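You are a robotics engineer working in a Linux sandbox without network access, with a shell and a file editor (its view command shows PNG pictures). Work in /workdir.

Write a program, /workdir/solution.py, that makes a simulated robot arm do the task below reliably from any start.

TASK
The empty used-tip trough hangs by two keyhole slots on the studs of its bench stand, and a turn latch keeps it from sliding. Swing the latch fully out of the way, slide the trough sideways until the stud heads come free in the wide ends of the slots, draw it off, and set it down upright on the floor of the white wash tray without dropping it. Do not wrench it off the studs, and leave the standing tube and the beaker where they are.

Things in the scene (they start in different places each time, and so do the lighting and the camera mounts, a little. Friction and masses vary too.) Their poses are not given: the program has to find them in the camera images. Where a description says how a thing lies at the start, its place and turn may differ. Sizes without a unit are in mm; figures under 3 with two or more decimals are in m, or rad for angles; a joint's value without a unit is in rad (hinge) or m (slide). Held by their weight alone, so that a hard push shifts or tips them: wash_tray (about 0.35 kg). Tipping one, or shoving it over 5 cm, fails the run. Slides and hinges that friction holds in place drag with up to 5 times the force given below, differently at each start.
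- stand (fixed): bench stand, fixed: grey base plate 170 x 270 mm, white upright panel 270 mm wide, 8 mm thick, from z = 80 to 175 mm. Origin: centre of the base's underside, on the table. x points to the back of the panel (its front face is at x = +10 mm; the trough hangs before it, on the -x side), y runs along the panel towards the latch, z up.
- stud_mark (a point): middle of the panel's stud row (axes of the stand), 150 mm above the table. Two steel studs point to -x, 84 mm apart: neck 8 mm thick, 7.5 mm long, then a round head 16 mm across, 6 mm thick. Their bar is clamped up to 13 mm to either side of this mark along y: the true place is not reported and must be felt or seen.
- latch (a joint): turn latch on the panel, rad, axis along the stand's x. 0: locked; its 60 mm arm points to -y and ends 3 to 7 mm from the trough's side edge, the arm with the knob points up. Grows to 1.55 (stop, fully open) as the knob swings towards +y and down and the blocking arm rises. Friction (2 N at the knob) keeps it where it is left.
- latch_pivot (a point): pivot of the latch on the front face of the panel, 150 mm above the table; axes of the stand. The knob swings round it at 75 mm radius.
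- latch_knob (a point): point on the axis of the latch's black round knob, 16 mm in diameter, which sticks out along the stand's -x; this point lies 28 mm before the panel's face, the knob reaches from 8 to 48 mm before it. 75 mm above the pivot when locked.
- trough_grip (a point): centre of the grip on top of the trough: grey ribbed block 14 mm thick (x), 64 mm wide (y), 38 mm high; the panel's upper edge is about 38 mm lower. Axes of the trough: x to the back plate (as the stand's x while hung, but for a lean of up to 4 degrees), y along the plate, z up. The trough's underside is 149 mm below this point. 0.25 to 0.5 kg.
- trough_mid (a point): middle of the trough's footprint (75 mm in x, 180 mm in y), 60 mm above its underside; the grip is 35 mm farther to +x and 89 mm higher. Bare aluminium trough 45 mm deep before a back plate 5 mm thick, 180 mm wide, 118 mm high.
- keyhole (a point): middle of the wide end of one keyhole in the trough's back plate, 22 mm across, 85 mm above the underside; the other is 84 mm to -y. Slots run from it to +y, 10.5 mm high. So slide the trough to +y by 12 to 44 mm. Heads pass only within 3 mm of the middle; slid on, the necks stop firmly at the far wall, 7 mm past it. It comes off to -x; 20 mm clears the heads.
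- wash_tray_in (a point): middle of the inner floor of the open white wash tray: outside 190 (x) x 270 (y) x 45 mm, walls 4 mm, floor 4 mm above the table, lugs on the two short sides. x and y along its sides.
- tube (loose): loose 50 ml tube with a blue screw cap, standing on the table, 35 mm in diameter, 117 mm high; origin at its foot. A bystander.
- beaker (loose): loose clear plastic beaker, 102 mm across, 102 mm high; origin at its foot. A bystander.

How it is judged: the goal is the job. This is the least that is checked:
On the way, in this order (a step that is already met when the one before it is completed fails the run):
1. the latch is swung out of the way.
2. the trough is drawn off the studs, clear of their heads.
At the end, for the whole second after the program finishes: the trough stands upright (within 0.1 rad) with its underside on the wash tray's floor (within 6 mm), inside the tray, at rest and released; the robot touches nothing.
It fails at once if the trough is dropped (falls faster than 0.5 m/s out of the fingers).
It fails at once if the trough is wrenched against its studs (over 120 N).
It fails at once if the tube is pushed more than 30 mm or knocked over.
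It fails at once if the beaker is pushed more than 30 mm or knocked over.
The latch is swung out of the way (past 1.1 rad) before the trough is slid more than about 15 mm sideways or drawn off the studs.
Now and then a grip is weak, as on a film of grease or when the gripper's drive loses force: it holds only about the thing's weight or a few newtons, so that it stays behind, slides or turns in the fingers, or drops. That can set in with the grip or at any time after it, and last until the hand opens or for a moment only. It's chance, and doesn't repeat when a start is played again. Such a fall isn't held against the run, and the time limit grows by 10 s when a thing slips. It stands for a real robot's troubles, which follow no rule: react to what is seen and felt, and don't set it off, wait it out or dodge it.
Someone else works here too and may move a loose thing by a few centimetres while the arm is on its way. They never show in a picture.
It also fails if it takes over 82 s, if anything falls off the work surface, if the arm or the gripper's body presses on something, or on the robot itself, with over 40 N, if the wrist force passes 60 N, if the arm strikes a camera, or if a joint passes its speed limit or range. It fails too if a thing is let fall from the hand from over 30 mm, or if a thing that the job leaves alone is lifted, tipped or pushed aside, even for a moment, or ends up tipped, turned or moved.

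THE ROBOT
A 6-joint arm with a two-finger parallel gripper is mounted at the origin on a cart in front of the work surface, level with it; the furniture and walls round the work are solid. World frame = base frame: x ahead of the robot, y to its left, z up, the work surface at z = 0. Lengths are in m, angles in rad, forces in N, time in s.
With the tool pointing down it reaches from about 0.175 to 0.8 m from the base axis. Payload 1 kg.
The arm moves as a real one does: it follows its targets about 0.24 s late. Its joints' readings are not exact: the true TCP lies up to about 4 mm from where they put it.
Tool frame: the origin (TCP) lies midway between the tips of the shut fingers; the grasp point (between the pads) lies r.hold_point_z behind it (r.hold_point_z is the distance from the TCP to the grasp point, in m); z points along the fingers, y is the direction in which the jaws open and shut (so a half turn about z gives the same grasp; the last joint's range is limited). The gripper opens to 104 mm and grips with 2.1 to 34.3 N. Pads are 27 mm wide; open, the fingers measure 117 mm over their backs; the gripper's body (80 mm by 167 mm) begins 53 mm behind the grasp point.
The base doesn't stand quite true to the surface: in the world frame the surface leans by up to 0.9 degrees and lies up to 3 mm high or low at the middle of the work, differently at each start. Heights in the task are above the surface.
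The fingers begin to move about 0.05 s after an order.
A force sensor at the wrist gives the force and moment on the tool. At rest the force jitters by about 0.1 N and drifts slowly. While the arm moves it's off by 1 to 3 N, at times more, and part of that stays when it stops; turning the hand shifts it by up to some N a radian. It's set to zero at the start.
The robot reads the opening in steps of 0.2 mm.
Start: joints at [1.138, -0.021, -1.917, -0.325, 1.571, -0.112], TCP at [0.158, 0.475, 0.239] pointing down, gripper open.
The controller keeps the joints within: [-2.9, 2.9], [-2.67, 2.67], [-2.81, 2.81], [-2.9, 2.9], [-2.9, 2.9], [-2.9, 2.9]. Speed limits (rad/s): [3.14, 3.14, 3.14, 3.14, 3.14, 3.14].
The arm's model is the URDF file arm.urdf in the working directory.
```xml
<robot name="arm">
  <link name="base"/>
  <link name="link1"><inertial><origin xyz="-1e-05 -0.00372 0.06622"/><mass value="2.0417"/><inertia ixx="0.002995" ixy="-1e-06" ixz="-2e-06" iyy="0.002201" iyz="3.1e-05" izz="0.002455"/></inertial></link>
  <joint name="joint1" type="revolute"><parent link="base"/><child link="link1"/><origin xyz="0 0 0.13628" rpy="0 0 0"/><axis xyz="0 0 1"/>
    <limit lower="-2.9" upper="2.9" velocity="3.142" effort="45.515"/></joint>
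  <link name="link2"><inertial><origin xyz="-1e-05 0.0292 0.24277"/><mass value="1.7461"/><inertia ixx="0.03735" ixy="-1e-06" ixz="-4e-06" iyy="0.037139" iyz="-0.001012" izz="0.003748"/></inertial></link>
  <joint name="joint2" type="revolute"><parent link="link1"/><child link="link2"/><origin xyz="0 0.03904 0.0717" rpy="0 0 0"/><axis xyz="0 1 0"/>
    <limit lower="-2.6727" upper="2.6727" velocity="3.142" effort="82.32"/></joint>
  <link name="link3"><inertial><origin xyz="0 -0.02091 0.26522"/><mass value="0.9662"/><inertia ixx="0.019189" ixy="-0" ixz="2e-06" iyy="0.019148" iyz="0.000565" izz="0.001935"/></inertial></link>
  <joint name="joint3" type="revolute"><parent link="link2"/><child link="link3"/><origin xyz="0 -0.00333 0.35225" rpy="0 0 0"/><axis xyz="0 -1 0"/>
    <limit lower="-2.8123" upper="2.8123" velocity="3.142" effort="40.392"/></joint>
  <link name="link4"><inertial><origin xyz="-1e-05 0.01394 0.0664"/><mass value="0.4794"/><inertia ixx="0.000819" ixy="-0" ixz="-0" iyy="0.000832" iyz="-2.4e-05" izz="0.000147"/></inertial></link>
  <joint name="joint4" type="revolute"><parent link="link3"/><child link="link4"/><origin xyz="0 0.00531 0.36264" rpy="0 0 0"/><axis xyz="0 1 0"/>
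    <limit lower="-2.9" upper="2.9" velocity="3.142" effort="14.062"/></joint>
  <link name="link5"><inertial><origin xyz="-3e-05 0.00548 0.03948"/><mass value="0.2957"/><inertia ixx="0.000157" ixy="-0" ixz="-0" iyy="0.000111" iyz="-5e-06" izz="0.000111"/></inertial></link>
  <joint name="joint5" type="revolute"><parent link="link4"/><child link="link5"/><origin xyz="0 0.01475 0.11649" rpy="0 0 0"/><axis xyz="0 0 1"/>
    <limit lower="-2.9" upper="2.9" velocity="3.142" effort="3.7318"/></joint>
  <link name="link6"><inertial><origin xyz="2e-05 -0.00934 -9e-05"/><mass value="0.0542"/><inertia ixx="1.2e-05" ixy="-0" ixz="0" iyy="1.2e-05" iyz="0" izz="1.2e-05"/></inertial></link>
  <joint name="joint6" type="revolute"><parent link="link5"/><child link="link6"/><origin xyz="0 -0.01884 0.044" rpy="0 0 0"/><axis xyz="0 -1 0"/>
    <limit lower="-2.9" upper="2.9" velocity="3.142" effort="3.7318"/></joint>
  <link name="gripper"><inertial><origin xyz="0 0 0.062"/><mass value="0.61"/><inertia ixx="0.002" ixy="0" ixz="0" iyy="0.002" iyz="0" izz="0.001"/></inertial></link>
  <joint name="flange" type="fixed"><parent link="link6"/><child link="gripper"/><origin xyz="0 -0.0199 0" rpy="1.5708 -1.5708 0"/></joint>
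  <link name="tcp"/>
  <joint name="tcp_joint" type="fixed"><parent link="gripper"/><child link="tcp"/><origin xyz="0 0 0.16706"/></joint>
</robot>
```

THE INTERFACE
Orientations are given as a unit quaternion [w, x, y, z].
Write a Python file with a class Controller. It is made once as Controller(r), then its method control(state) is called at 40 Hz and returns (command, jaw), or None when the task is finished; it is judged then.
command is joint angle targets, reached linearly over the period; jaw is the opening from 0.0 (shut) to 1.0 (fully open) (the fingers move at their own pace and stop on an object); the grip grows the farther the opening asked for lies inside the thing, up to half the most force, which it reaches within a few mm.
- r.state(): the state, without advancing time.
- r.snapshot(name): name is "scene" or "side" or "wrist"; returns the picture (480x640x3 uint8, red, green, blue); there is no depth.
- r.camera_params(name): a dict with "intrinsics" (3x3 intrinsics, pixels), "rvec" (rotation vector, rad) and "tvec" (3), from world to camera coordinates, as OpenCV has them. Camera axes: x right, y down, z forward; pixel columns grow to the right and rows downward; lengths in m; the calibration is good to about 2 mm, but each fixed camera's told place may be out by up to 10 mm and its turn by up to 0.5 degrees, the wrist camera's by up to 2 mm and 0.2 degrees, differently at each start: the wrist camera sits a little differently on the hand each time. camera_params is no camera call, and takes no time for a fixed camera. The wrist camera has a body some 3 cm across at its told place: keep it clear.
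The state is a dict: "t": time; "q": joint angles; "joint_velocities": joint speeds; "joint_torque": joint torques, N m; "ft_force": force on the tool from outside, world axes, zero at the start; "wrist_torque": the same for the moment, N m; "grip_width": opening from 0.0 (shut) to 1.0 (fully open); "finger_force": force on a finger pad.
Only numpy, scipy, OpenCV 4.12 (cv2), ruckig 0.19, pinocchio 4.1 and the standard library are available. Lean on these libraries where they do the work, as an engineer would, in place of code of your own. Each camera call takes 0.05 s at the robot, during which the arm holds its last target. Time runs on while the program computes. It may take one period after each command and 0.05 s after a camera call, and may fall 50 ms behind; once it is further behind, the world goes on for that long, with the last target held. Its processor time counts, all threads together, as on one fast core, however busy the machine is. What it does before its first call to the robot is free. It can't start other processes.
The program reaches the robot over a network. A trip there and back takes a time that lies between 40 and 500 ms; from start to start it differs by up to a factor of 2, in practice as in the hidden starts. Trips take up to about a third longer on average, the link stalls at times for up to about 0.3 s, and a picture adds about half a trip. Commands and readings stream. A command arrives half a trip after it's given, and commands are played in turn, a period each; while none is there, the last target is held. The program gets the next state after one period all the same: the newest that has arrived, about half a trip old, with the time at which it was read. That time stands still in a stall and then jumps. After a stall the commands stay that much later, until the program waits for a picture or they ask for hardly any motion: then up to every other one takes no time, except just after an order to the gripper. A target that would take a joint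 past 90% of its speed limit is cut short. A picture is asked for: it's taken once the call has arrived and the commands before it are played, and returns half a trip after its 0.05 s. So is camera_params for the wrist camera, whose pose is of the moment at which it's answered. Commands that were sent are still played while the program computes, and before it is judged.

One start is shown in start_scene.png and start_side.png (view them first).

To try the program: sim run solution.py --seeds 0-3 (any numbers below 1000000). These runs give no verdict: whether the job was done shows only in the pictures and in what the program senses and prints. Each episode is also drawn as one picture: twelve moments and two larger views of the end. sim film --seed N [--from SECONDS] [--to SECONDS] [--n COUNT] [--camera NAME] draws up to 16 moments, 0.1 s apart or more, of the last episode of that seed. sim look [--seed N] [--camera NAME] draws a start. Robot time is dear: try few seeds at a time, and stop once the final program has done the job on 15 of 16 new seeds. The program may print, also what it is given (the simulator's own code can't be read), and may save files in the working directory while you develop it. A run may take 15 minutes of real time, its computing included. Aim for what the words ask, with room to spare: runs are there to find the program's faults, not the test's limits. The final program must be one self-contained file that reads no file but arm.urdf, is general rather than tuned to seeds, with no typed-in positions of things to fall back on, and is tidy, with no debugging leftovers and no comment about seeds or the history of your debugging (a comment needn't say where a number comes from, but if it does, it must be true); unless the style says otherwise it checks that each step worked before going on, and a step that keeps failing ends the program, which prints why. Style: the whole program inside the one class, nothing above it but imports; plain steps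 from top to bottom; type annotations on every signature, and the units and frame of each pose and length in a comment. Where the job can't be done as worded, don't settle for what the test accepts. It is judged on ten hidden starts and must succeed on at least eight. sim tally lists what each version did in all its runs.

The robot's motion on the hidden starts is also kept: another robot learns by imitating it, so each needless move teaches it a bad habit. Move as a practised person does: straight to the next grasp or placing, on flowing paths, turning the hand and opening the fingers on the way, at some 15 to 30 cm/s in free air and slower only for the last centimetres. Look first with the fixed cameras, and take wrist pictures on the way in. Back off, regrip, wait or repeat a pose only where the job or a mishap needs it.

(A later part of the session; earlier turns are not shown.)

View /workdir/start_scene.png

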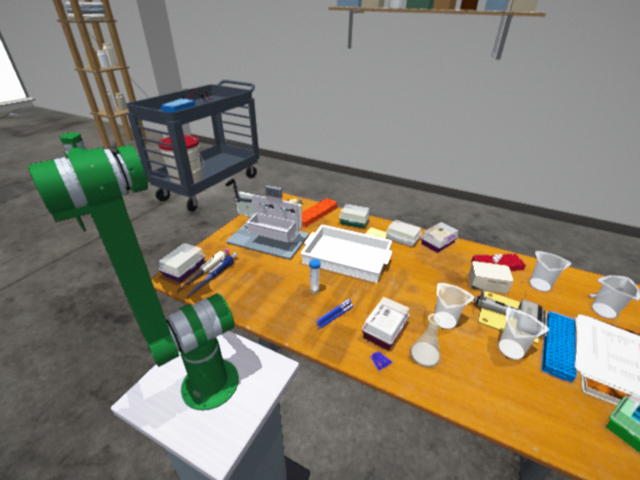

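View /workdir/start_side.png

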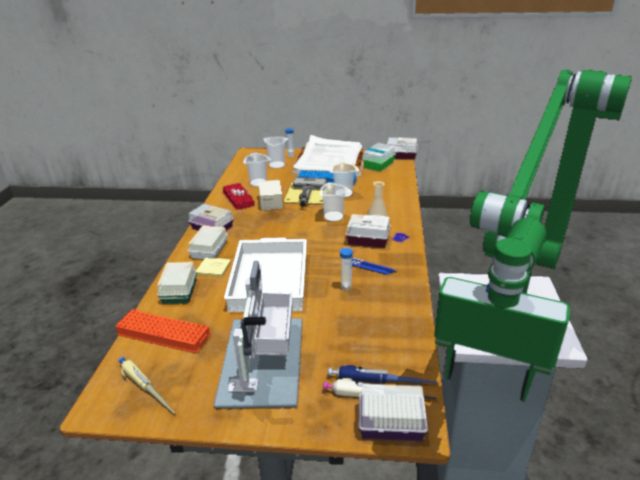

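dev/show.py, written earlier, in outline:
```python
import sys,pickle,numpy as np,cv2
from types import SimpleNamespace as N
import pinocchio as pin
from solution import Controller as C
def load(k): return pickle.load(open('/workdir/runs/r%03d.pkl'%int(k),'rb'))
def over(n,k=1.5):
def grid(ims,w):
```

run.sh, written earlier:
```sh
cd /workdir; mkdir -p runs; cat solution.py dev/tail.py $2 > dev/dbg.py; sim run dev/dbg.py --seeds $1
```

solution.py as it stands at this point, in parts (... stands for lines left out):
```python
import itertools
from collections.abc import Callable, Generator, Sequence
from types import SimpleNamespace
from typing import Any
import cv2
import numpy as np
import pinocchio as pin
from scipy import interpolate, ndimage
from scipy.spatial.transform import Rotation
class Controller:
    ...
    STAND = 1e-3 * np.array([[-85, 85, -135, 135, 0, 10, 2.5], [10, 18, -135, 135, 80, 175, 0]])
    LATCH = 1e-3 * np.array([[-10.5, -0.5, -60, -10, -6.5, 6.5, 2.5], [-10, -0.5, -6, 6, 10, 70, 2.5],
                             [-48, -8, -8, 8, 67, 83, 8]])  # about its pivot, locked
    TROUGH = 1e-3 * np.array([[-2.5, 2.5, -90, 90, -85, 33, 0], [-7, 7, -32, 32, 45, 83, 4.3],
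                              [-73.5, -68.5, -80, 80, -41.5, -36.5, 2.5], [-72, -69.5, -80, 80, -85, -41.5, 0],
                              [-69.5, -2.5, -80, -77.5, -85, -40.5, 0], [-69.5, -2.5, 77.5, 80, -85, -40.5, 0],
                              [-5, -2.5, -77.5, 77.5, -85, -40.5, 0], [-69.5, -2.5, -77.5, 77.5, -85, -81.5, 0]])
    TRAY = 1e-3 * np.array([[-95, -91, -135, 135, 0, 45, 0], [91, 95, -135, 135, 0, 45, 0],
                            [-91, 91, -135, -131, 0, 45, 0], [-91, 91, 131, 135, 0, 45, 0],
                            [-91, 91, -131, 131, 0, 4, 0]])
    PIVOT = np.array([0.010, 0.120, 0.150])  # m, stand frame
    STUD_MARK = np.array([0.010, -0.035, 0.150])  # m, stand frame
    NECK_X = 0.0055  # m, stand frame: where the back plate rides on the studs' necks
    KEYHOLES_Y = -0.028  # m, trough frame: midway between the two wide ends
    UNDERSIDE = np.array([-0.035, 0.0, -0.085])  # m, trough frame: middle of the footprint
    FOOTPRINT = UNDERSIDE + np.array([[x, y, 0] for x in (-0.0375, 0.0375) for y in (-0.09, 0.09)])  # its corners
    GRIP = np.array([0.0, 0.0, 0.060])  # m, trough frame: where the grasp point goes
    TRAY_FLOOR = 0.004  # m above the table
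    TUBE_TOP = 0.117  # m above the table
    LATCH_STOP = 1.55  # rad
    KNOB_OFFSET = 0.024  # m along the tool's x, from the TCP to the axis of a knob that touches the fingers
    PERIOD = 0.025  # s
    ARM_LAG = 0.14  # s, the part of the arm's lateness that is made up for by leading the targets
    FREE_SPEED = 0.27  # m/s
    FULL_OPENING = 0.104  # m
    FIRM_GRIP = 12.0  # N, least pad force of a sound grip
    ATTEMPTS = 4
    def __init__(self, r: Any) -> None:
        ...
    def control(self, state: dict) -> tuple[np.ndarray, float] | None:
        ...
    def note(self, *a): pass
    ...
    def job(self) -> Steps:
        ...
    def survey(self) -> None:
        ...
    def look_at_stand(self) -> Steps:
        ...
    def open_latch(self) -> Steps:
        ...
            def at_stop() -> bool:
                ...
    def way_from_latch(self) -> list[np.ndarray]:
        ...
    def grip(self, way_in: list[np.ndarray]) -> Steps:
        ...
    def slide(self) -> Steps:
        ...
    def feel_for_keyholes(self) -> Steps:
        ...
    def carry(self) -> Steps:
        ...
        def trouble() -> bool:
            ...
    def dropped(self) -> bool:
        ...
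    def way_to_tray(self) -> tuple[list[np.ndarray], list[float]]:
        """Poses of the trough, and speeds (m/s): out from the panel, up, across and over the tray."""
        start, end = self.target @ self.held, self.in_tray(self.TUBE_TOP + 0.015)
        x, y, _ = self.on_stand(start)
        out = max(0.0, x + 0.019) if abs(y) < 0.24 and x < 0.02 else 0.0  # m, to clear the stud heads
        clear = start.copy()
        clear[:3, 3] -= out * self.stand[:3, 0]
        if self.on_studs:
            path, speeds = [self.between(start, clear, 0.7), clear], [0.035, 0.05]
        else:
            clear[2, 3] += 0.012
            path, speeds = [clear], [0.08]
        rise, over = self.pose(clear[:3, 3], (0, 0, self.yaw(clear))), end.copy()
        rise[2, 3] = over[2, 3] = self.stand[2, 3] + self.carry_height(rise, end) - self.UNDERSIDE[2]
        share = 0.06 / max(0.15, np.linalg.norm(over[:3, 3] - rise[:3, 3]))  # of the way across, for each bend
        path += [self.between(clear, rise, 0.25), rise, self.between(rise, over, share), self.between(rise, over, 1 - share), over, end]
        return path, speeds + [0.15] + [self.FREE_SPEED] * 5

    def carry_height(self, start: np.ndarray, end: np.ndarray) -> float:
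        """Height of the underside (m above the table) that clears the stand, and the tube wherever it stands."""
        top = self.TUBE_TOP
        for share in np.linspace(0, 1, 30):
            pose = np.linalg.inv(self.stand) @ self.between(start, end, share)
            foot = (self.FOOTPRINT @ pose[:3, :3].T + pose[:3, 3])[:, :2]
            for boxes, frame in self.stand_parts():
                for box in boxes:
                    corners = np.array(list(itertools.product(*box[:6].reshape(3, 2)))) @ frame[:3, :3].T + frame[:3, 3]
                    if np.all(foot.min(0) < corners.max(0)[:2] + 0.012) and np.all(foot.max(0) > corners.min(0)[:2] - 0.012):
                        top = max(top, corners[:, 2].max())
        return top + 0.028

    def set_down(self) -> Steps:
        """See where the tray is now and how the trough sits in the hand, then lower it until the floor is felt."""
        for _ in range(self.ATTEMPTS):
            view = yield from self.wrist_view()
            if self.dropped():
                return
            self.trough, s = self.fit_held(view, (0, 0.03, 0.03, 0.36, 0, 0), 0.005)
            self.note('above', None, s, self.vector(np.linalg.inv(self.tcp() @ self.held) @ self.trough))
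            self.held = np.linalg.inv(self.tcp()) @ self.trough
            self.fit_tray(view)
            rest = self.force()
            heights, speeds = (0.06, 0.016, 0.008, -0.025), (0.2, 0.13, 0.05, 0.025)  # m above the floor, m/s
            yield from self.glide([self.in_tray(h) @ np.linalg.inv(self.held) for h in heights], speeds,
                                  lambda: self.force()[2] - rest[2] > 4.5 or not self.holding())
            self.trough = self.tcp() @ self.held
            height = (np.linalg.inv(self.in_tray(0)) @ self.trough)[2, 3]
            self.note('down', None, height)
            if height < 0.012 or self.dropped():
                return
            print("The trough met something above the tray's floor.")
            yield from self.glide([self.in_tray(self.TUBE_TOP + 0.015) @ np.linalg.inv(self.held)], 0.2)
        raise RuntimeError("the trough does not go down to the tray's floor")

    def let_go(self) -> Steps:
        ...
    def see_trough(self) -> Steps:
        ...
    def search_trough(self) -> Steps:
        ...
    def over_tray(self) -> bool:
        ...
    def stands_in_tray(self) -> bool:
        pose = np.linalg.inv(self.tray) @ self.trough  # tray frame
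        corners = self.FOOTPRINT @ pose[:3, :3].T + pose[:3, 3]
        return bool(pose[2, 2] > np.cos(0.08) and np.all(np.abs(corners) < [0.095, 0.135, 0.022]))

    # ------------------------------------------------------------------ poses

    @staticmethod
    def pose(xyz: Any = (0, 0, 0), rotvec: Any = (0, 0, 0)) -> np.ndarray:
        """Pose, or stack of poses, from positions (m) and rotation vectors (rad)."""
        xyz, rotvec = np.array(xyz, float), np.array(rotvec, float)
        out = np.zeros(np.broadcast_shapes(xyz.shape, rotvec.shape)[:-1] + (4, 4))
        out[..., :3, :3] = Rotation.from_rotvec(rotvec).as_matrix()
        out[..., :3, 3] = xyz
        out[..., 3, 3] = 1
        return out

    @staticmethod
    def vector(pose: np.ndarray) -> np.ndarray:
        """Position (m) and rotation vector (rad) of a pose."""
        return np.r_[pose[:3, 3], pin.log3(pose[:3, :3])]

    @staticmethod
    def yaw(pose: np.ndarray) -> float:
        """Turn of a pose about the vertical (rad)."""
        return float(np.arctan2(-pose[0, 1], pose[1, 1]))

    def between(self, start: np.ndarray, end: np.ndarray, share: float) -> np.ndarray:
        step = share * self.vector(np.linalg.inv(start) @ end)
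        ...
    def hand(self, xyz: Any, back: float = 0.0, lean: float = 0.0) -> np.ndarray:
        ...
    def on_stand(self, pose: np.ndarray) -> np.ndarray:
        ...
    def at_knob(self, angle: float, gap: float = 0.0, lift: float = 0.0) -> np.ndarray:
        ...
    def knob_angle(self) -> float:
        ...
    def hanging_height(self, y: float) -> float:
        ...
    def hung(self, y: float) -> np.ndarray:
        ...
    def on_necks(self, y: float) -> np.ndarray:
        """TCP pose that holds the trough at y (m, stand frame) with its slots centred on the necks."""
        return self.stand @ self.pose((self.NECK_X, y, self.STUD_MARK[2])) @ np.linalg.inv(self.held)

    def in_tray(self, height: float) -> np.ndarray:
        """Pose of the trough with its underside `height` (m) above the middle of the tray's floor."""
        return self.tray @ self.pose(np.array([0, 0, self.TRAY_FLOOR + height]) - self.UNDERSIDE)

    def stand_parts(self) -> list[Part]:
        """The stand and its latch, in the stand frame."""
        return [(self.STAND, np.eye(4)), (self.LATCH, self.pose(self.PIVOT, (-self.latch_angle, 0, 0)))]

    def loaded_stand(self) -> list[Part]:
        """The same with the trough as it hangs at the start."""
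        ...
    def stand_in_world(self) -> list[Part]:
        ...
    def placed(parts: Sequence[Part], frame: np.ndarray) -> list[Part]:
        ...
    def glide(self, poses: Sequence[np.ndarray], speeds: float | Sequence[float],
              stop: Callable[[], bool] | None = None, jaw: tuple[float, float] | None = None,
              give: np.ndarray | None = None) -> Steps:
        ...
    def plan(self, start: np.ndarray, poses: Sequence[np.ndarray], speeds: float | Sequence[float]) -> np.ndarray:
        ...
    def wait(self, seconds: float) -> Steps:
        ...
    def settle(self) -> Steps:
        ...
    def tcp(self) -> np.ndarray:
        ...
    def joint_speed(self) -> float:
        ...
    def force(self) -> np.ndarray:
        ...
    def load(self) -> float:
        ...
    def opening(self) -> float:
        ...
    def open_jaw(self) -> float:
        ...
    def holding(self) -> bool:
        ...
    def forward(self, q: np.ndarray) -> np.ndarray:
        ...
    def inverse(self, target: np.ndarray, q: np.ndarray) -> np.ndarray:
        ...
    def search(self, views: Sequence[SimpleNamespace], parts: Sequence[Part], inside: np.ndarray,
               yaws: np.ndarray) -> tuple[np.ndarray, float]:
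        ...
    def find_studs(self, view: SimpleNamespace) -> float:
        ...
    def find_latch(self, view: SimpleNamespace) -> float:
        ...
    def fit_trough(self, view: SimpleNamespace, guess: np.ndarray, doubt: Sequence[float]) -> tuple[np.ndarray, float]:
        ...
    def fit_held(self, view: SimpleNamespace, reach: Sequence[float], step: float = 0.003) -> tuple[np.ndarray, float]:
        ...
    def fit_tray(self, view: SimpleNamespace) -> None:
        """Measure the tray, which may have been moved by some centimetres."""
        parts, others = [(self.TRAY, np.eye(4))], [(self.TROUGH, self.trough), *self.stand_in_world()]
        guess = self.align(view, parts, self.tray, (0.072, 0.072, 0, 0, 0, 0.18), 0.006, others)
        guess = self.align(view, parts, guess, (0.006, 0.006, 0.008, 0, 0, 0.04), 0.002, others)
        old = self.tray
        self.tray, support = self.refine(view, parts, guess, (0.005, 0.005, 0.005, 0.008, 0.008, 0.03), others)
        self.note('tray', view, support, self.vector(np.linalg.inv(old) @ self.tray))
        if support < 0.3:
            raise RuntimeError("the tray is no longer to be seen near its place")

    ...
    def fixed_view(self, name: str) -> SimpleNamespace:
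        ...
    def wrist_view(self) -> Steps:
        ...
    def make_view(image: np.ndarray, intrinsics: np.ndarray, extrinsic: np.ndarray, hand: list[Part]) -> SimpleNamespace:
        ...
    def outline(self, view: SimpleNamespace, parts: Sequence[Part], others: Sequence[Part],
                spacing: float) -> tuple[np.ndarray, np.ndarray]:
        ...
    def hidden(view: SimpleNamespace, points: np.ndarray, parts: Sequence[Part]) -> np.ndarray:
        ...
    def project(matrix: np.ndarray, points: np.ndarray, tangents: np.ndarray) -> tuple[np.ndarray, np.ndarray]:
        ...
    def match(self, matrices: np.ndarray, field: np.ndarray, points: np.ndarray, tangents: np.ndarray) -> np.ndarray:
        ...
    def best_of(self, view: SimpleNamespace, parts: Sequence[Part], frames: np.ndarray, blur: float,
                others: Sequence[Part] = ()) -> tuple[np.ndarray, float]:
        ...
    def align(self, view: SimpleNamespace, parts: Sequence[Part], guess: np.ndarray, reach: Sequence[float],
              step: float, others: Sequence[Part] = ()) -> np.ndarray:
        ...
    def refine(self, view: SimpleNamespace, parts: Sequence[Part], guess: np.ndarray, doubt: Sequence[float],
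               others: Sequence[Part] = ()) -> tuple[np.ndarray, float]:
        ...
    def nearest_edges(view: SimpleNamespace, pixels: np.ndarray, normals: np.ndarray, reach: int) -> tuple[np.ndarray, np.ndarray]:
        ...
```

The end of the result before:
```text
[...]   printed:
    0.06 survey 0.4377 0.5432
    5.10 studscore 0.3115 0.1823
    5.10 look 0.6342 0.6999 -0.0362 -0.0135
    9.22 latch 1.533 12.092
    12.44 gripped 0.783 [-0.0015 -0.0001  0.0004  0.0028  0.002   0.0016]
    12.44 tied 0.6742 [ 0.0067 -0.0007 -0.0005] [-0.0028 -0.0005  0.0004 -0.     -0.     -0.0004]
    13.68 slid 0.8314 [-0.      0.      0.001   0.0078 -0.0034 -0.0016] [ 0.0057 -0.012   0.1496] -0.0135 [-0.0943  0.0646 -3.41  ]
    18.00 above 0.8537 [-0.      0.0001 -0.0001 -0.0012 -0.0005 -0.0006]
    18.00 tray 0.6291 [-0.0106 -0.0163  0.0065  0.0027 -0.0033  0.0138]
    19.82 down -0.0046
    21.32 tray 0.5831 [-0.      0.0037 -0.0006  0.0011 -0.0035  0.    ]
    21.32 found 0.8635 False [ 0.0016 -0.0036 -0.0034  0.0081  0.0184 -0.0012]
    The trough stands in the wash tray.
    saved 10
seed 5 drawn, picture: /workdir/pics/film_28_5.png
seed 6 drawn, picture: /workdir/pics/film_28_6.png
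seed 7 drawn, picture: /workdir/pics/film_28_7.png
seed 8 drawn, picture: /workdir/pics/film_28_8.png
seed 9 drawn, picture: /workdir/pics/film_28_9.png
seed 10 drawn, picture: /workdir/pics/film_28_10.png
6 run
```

```bash
cd /workdir; python3 - <<'E'
import sys;sys.path.insert(0,'dev')
from show import *
ims=[]
for k in (9,8,6):
    log,notes,*_=load(k);ims+=[over(n,1.) for n in notes if n['name']=='tray']
grid(ims[::2]+ims[1::2],3)
E
python3 dev/show.py log 6 9.8 17 8
```

View /workdir/pics/s.png

```text
9.84 [  6.9 -36.4 195.8] [  7.1 -36.2 196. ] F [ 1.9 -0.7  0.8] M [-1.4  7.   5.3] 0.00 13.9 17.1
10.29 [  6.8 -35.7 196.3] [  7.1 -36.2 196. ] F [ 1.6 -0.7  0.7] M [-0.8  3.2  4.3] 0.00 13.9 17.1
10.49 [  6.4 -28.1 197.7] [  7.  -36.3 196. ] F [ 2.  -0.8  0.6] M [ -1.8 -10.3   4. ] 0.00 13.9 17.1
10.68 [  6.3 -19.1 197.6] [  6.  -31.4 196. ] F [ 1.9 -1.1  0.2] M [-10.2  -5.9   3.4] 0.00 13.9 17.1
10.88 [  6.3 -14.6 197.3] [  5.3 -20.5 196.1] F [ 3.  -0.5 -4.2] M [ -1.  -37.3   4. ] 0.00 13.9 17.1
11.46 [  6.3 -14.6 197.3] [  6.  -13.5 196.9] F [ 1.9 -0.9 -3.3] M [ 0.4 -5.4  3. ] 0.00 13.9 17.1
11.65 [  1.9 -14.6 197.3] [  6.2 -14.3 197. ] F [ 2.  -0.9 -3.5] M [-0.3 -4.1  3.2] 0.00 13.9 17.1
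11.86 [ -6.  -14.6 197.3] [  3.3 -15.  197.3] F [ 2.  -0.9 -3.2] M [-1.1 -4.2  3.2] 0.00 13.9 17.1
12.05 [-15.  -14.6 197.3] [ -4.3 -15.9 197.3] F [ 2.5 -1.2 -3.6] M [ 0.1 -4.1  4.4] 0.00 13.9 17.1
12.25 [-18.  -14.6 217. ] [-13.4 -16.2 197.6] F [ 1.6 -1.3 -3.3] M [2.1 4.1 4.9] 0.00 13.9 17.1
12.46 [-17.7 -14.7 256.4] [-19.2 -15.  212.7] F [ 2.4 -1.3 -3.1] M [-1.2 -1.9  4.6] 0.00 13.9 17.1
12.66 [-17.  -16.6 306.3] [-18.9 -13.3 250.3] F [ 1.3 -0.9 -3.2] M [ 0.4 -4.6  3.3] 0.00 13.9 17.1
12.86 [-13.3 -37.2 334.4] [-17.7 -13.9 299.5] F [ 2.9 -1.3 -2.4] M [10.7 -3.1  3.3] 0.00 13.9 17.1
13.05 [ -6.  -80.5 335.2] [-14.3 -30.6 330.8] F [ 2.1 -1.2 -2.9] M [ 7.8 -3.8  1.7] 0.00 13.9 17.1
13.25 [   2.9 -133.6  335.1] [ -8.3 -70.1 336. ] F [ 2.1  0.1 -3.4] M [ 4.1 -3.2  5. ] 0.00 13.9 17.1
13.45 [  11.9 -186.8  335. ] [  -0.5 -117.3  335.8] F [ 1.2 -0.9 -2.6] M [-1.4 -3.9  4.3] 0.00 13.9 17.1
13.64 [  20.8 -240.   334.9] [   7.8 -164.6  335.7] F [ 2.7 -0.2 -2.7] M [ 2.9 -6.   3.7] 0.00 13.9 17.1
13.86 [  29.7 -293.2  334.8] [  17.7 -221.1  335.6] F [ 1.4 -1.1 -1.6] M [ 0.5 -3.1  4. ] 0.00 13.9 17.1
14.06 [  37.8 -340.9  334.7] [  26.9 -274.   335.5] F [ 0.8  0.1 -3.6] M [-1.2 -4.2  0.7] 0.00 13.9 17.1
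14.26 [  42.4 -368.8  321. ] [  34.7 -326.5  335.4] F [ 2.3 -0.8 -3.2] M [-1.4 -6.3  2. ] 0.00 13.9 17.1
14.44 [  43.6 -377.1  283.9] [  39.7 -359.8  330.8] F [ 2.1 -1.1 -2.1] M [-4.6 -5.8  2.1] 0.00 13.9 17.1
14.64 [  43.6 -377.6  268.4] [  43.  -376.   299.8] F [ 0.9 -1.9 -3.5] M [-4.6 -5.5  3.6] 0.00 13.9 17.1
14.85 [  43.6 -377.6  267.6] [  43.4 -377.4  272.8] F [ 0.4 -0.3 -5. ] M [8.  1.1 2.2] 0.00 13.9 17.1
15.35 [  43.4 -377.4  264.8] [  43.6 -377.8  267.9] F [ 1.4 -0.5 -2.9] M [-2.5 -4.4  1.3] 0.00 13.9 17.1
15.54 [  42.2 -375.2  241.2] [  43.5 -377.9  266.3] F [ 1.5 -0.4 -2.2] M [-1.8 -4.2  3.4] 0.00 13.9 17.1
15.72 [  40.7 -372.6  207.3] [  42.7 -376.6  250.3] F [ 1.9 -1.3 -2.1] M [-1.  -4.7  2.3] 0.00 13.9 17.1
15.95 [  40.  -371.4  178.7] [  40.7 -373.3  213.1] F [ 1.7 -1.3 -3.2] M [ 0.8 -3.7  3. ] 0.00 13.9 17.1
16.15 [  39.9 -371.4  158.9] [  39.7 -371.7  183.2] F [ 1.6 -0.3 -3.6] M [ 1.4 -4.4  2.1] 0.00 13.9 17.1
16.34 [  39.8 -371.4  148.7] [  39.5 -371.5  162.4] F [ 1.6 -0.5 -3.3] M [-1.1 -6.7  1.3] 0.00 13.9 17.1
16.55 [  39.8 -371.4  141. ] [  39.8 -371.5  150.4] F [ 1.2 -0.7 -3.2] M [-1.3 -5.6  2.9] 0.00 13.9 17.1
16.74 [  40.  -371.6  143.7] [  40.3 -371.6  143.7] F [ 0.5 -0.1  0.5] M [26.7 29.8  3.7] 0.42 13.9 17.2
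16.95 [  40.  -371.6  143.7] [  41.4 -372.   141.2] F [ 1.5 -0.  -0.2] M [0.5 1.6 2. ] 0.42 21.9 0.0
```

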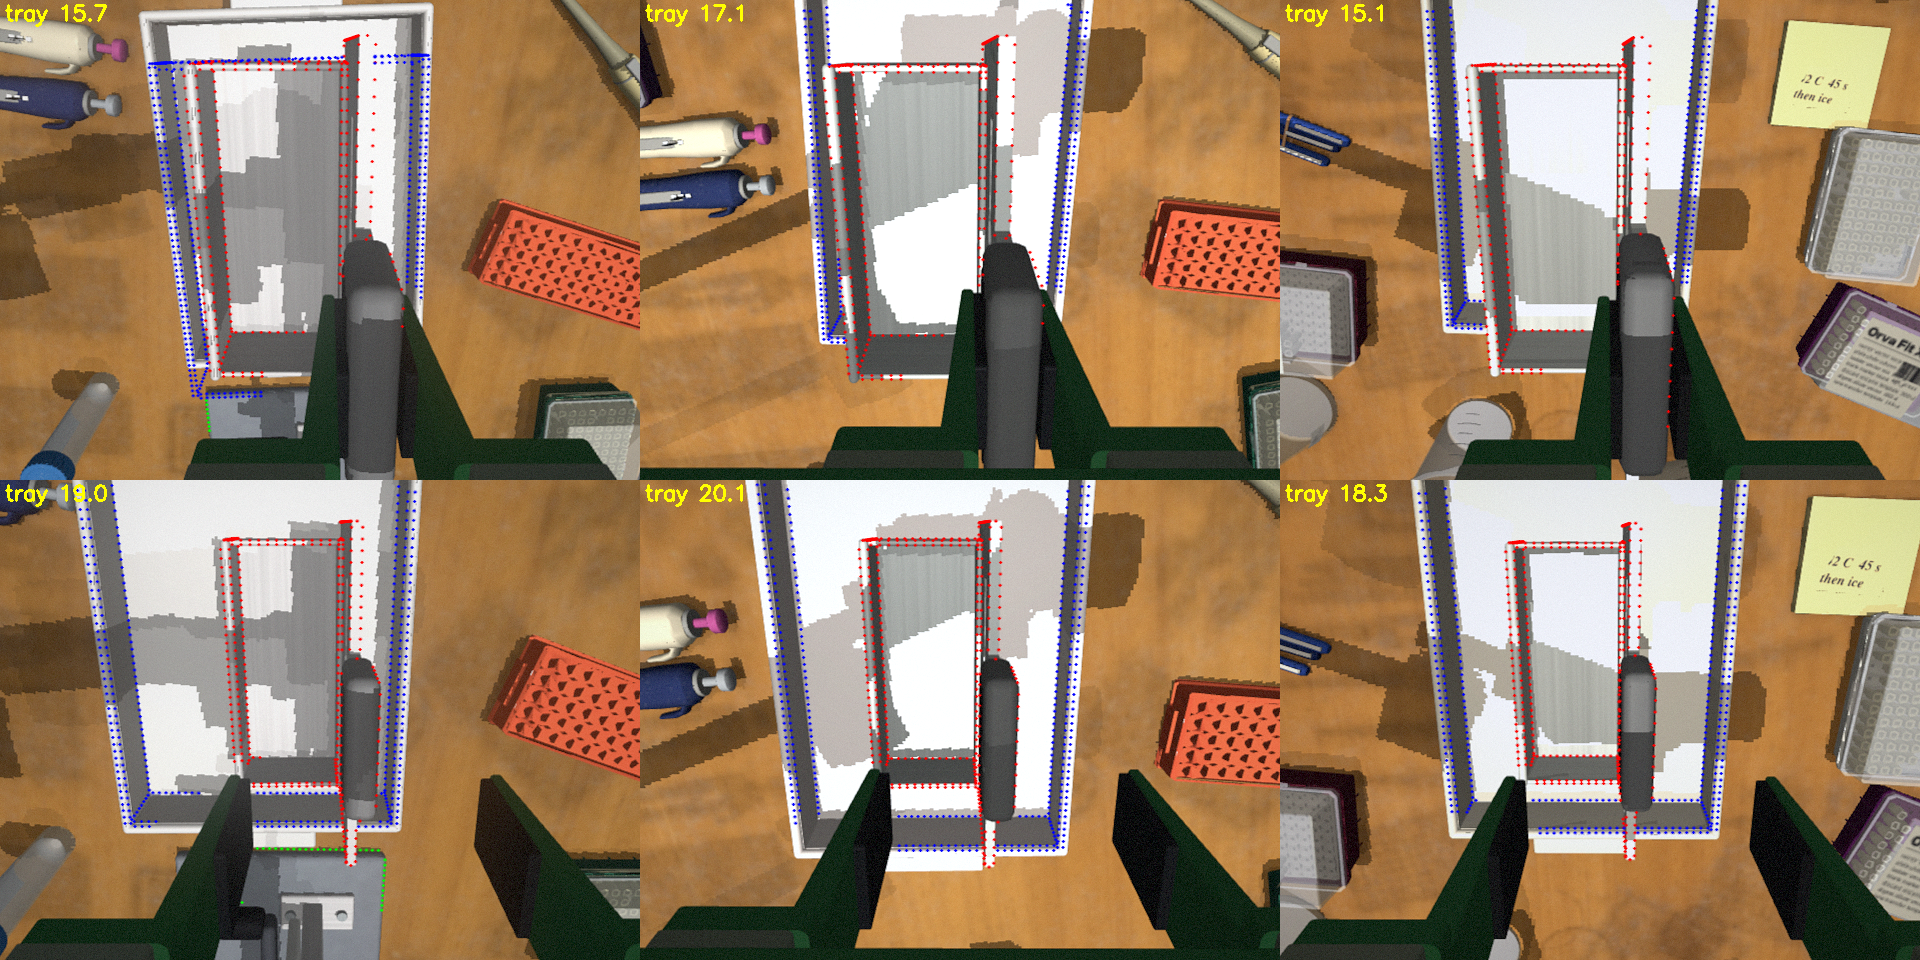

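```bash
cd /workdir; cat > dev/ed.py <<'E'
s=open('solution.py').read()
def rep(a,b,n=1):
    global s
    assert s.count(a)==n,(s.count(a),a)
    s=s.replace(a,b)
def sec(a,b,new):
    global s
    i=s.index(a);j=s.index(b,i);s=s[:i]+new+s[j:]
def save(): open('solution.py','w').write(s)
E
python3 - <<'E'
exec(open('dev/ed.py').read())
rep("self.in_tray(self.TUBE_TOP + 0.015)","self.above_tray()",2)
rep('''    def stand_parts(self)''','''    def above_tray(self) -> np.ndarray:
        """Pose of the trough, higher than the tube, from which the wrist camera sees both ends of the tray."""
        return self.in_tray(self.TUBE_TOP + 0.02) @ self.pose((0, 0.04, 0))

    def stand_parts(self)''')
rep('''        guess = self.align(view, parts, self.tray, (0.072, 0.072, 0, 0, 0, 0.18), 0.006, others)
''','''        for boxes, pose in (others[0], *view.hand):  # The edges of the trough and the hand could pass for the tray's.
            for corners in self.corners(boxes, pose):
                pixels, _ = self.project(view.matrix, corners, corners)
                cv2.fillConvexPoly(view.field, cv2.convexHull(np.int32(pixels)), (0, 0))
        guess = self.align(view, parts, self.tray, (0.06, 0.06, 0, 0, 0, 0.12), 0.006, others)
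''')
rep('''                for box in boxes:
                    corners = np.array(list(itertools.product(*box[:6].reshape(3, 2)))) @ frame[:3, :3].T + frame[:3, 3]
''','''                for corners in self.corners(boxes, frame):
''')
rep('''    @staticmethod
    def placed(''','''    @staticmethod
    def corners(boxes: np.ndarray, pose: np.ndarray) -> np.ndarray:
        """The eight corners (m) of each box, in the frame that the pose is given in."""
        return np.array([list(itertools.product(*box[:6].reshape(3, 2))) for box in boxes]) @ pose[:3, :3].T + pose[:3, 3]

    @staticmethod
    def placed(''')
save()
E
cat > dev/drop.py <<'E'

_B2=Controller
class Controller(_B2):
    dropped_at=None; ticks=None; done=False
    def carry(s):
        if s.ticks is None: s.ticks=0; s.when=int(np.random.default_rng().uniform(45,150))
        return (yield from super().carry())
    def control(s,st):
        out=super().control(st)
        if out is None or s.ticks is None: return out
        s.ticks+=1
        if s.ticks==s.when: print('INJECT drop',st['t'],s.on_stand(s.target@s.held))
        if s.when<=s.ticks<s.when+10: return out[0],0.17
        return out
E
bash dev/run.sh 11-14 dev/drop.py | grep -vE "survey|studsc|gripped|tied|slid| look | latch "
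```

```text
seed 11: ran (32.42 s, 0.84 s of it while the program computed)
  peaks (forces smoothed over 0.04 s; joint_speed as a share of its limit): {'wrist_N': 24.0, 'joint_speed': 0.47}
  printed:
    14.65 found 0.706 True [ 0.0049 -0.0078  0.1487 -0.0001 -0.0426  0.0005]
    19.85 found 0.6339 True [ 0.0048 -0.0067  0.1486 -0.0001 -0.039   0.0003]
    The grip is not firm.
    26.05 found 0.6051 True [ 0.0048 -0.0067  0.1486  0.     -0.039   0.0001]
    31.02 found 0.684 True [ 0.0048 -0.0068  0.1486 -0.0001 -0.0405  0.0006]
    Giving up: the trough is not in the tray after 4 grips.
    saved 12
seed 12: ran (32.81 s, 3.57 s of it while the program computed)
  peaks (forces smoothed over 0.04 s; joint_speed as a share of its limit): {'wrist_N': 12.09, 'joint_speed': 0.41}
  printed:
    14.70 found 0.5319 True [ 0.0047 -0.0319  0.1486  0.0003 -0.041   0.    ]
    INJECT drop 21.075 [-0.0381  0.4984  0.2388]
    The trough slipped out of the fingers.
    23.00 searched 0.5426 [0.34 0.5  0.54 0.4  0.39 0.34 0.38 0.34] [-0.1203 -0.0138  0.0944  0.0348  0.2042 -0.0173]
    The grip is not firm.
    28.29 found 0.2783 False [-0.1171  0.0328  0.0079  0.046   0.2058 -0.0186]
    30.01 searched 0.4811 [0.41 0.39 0.48 0.46 0.35 0.3  0.41 0.36] [ 0.0466  0.0243  0.0916 -0.1125 -0.2114 -0.0112]
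    Giving up: the fallen trough is not to be seen standing with its grip up.
    saved 13
seed 13: ran (38.65 s, 4.92 s of it while the program computed)
  peaks (forces smoothed over 0.04 s; joint_speed as a share of its limit): {'wrist_N': 10.15, 'joint_speed': 0.4}
  printed:
    15.47 found 0.549 True [ 0.0051 -0.0101  0.1485  0.0001 -0.0422  0.0005]
    20.49 found 0.4389 True [ 0.0047 -0.0084  0.1485  0.0001 -0.0391  0.0004]
    21.82 searched 0.6222 [0.47 0.62 0.56 0.5  0.57 0.43 0.43 0.44] [-0.001   0.0062  0.131  -0.1452 -0.0387  0.0136]
    28.73 found 0.4904 True [ 0.0051 -0.0093  0.1486  0.     -0.0455  0.0003]
    29.88 searched 0.5805 [0.46 0.56 0.56 0.48 0.58 0.42 0.44 0.41] [ 0.0036 -0.03    0.0911  0.0452  0.0146  0.0031]
    The hand met something on its way to the grip.
    34.44 found 0.2633 False [ 0.0416 -0.4543  0.      0.0487  0.0096  0.018 ]
    35.88 searched 0.552 [0.52 0.51 0.35 0.52 0.55 0.35 0.44 0.38] [-0.005   0.0313  0.0932 -0.0565 -0.0266  0.0062]
    Giving up: the trough is not in the tray after 4 grips.
    saved 14
seed 14: ran (20.02 s, 2.06 s of it while the program computed)
  peaks (forces smoothed over 0.04 s; joint_speed as a share of its limit): {'wrist_N': 15.24, 'joint_speed': 0.41}
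  printed:
    INJECT drop 15.575 [0.1028 0.4669 0.3103]
    16.05 carry stopped False
    The trough slipped out of the fingers.
    17.33 searched 0.4736 [0.41 0.4  0.31 0.38 0.37 0.35 0.4  0.47] [-0.1265 -0.0285  0.078  -0.0806  0.1748 -0.0596]
    Giving up: the fallen trough is not to be seen standing with its grip up.
    saved 11
seed 11 drawn, picture: /workdir/pics/film_32_11.png
seed 12 drawn, picture: /workdir/pics/film_32_12.png
seed 13 drawn, picture: /workdir/pics/film_32_13.png
seed 14 drawn, picture: /workdir/pics/film_32_14.png
4 run
```

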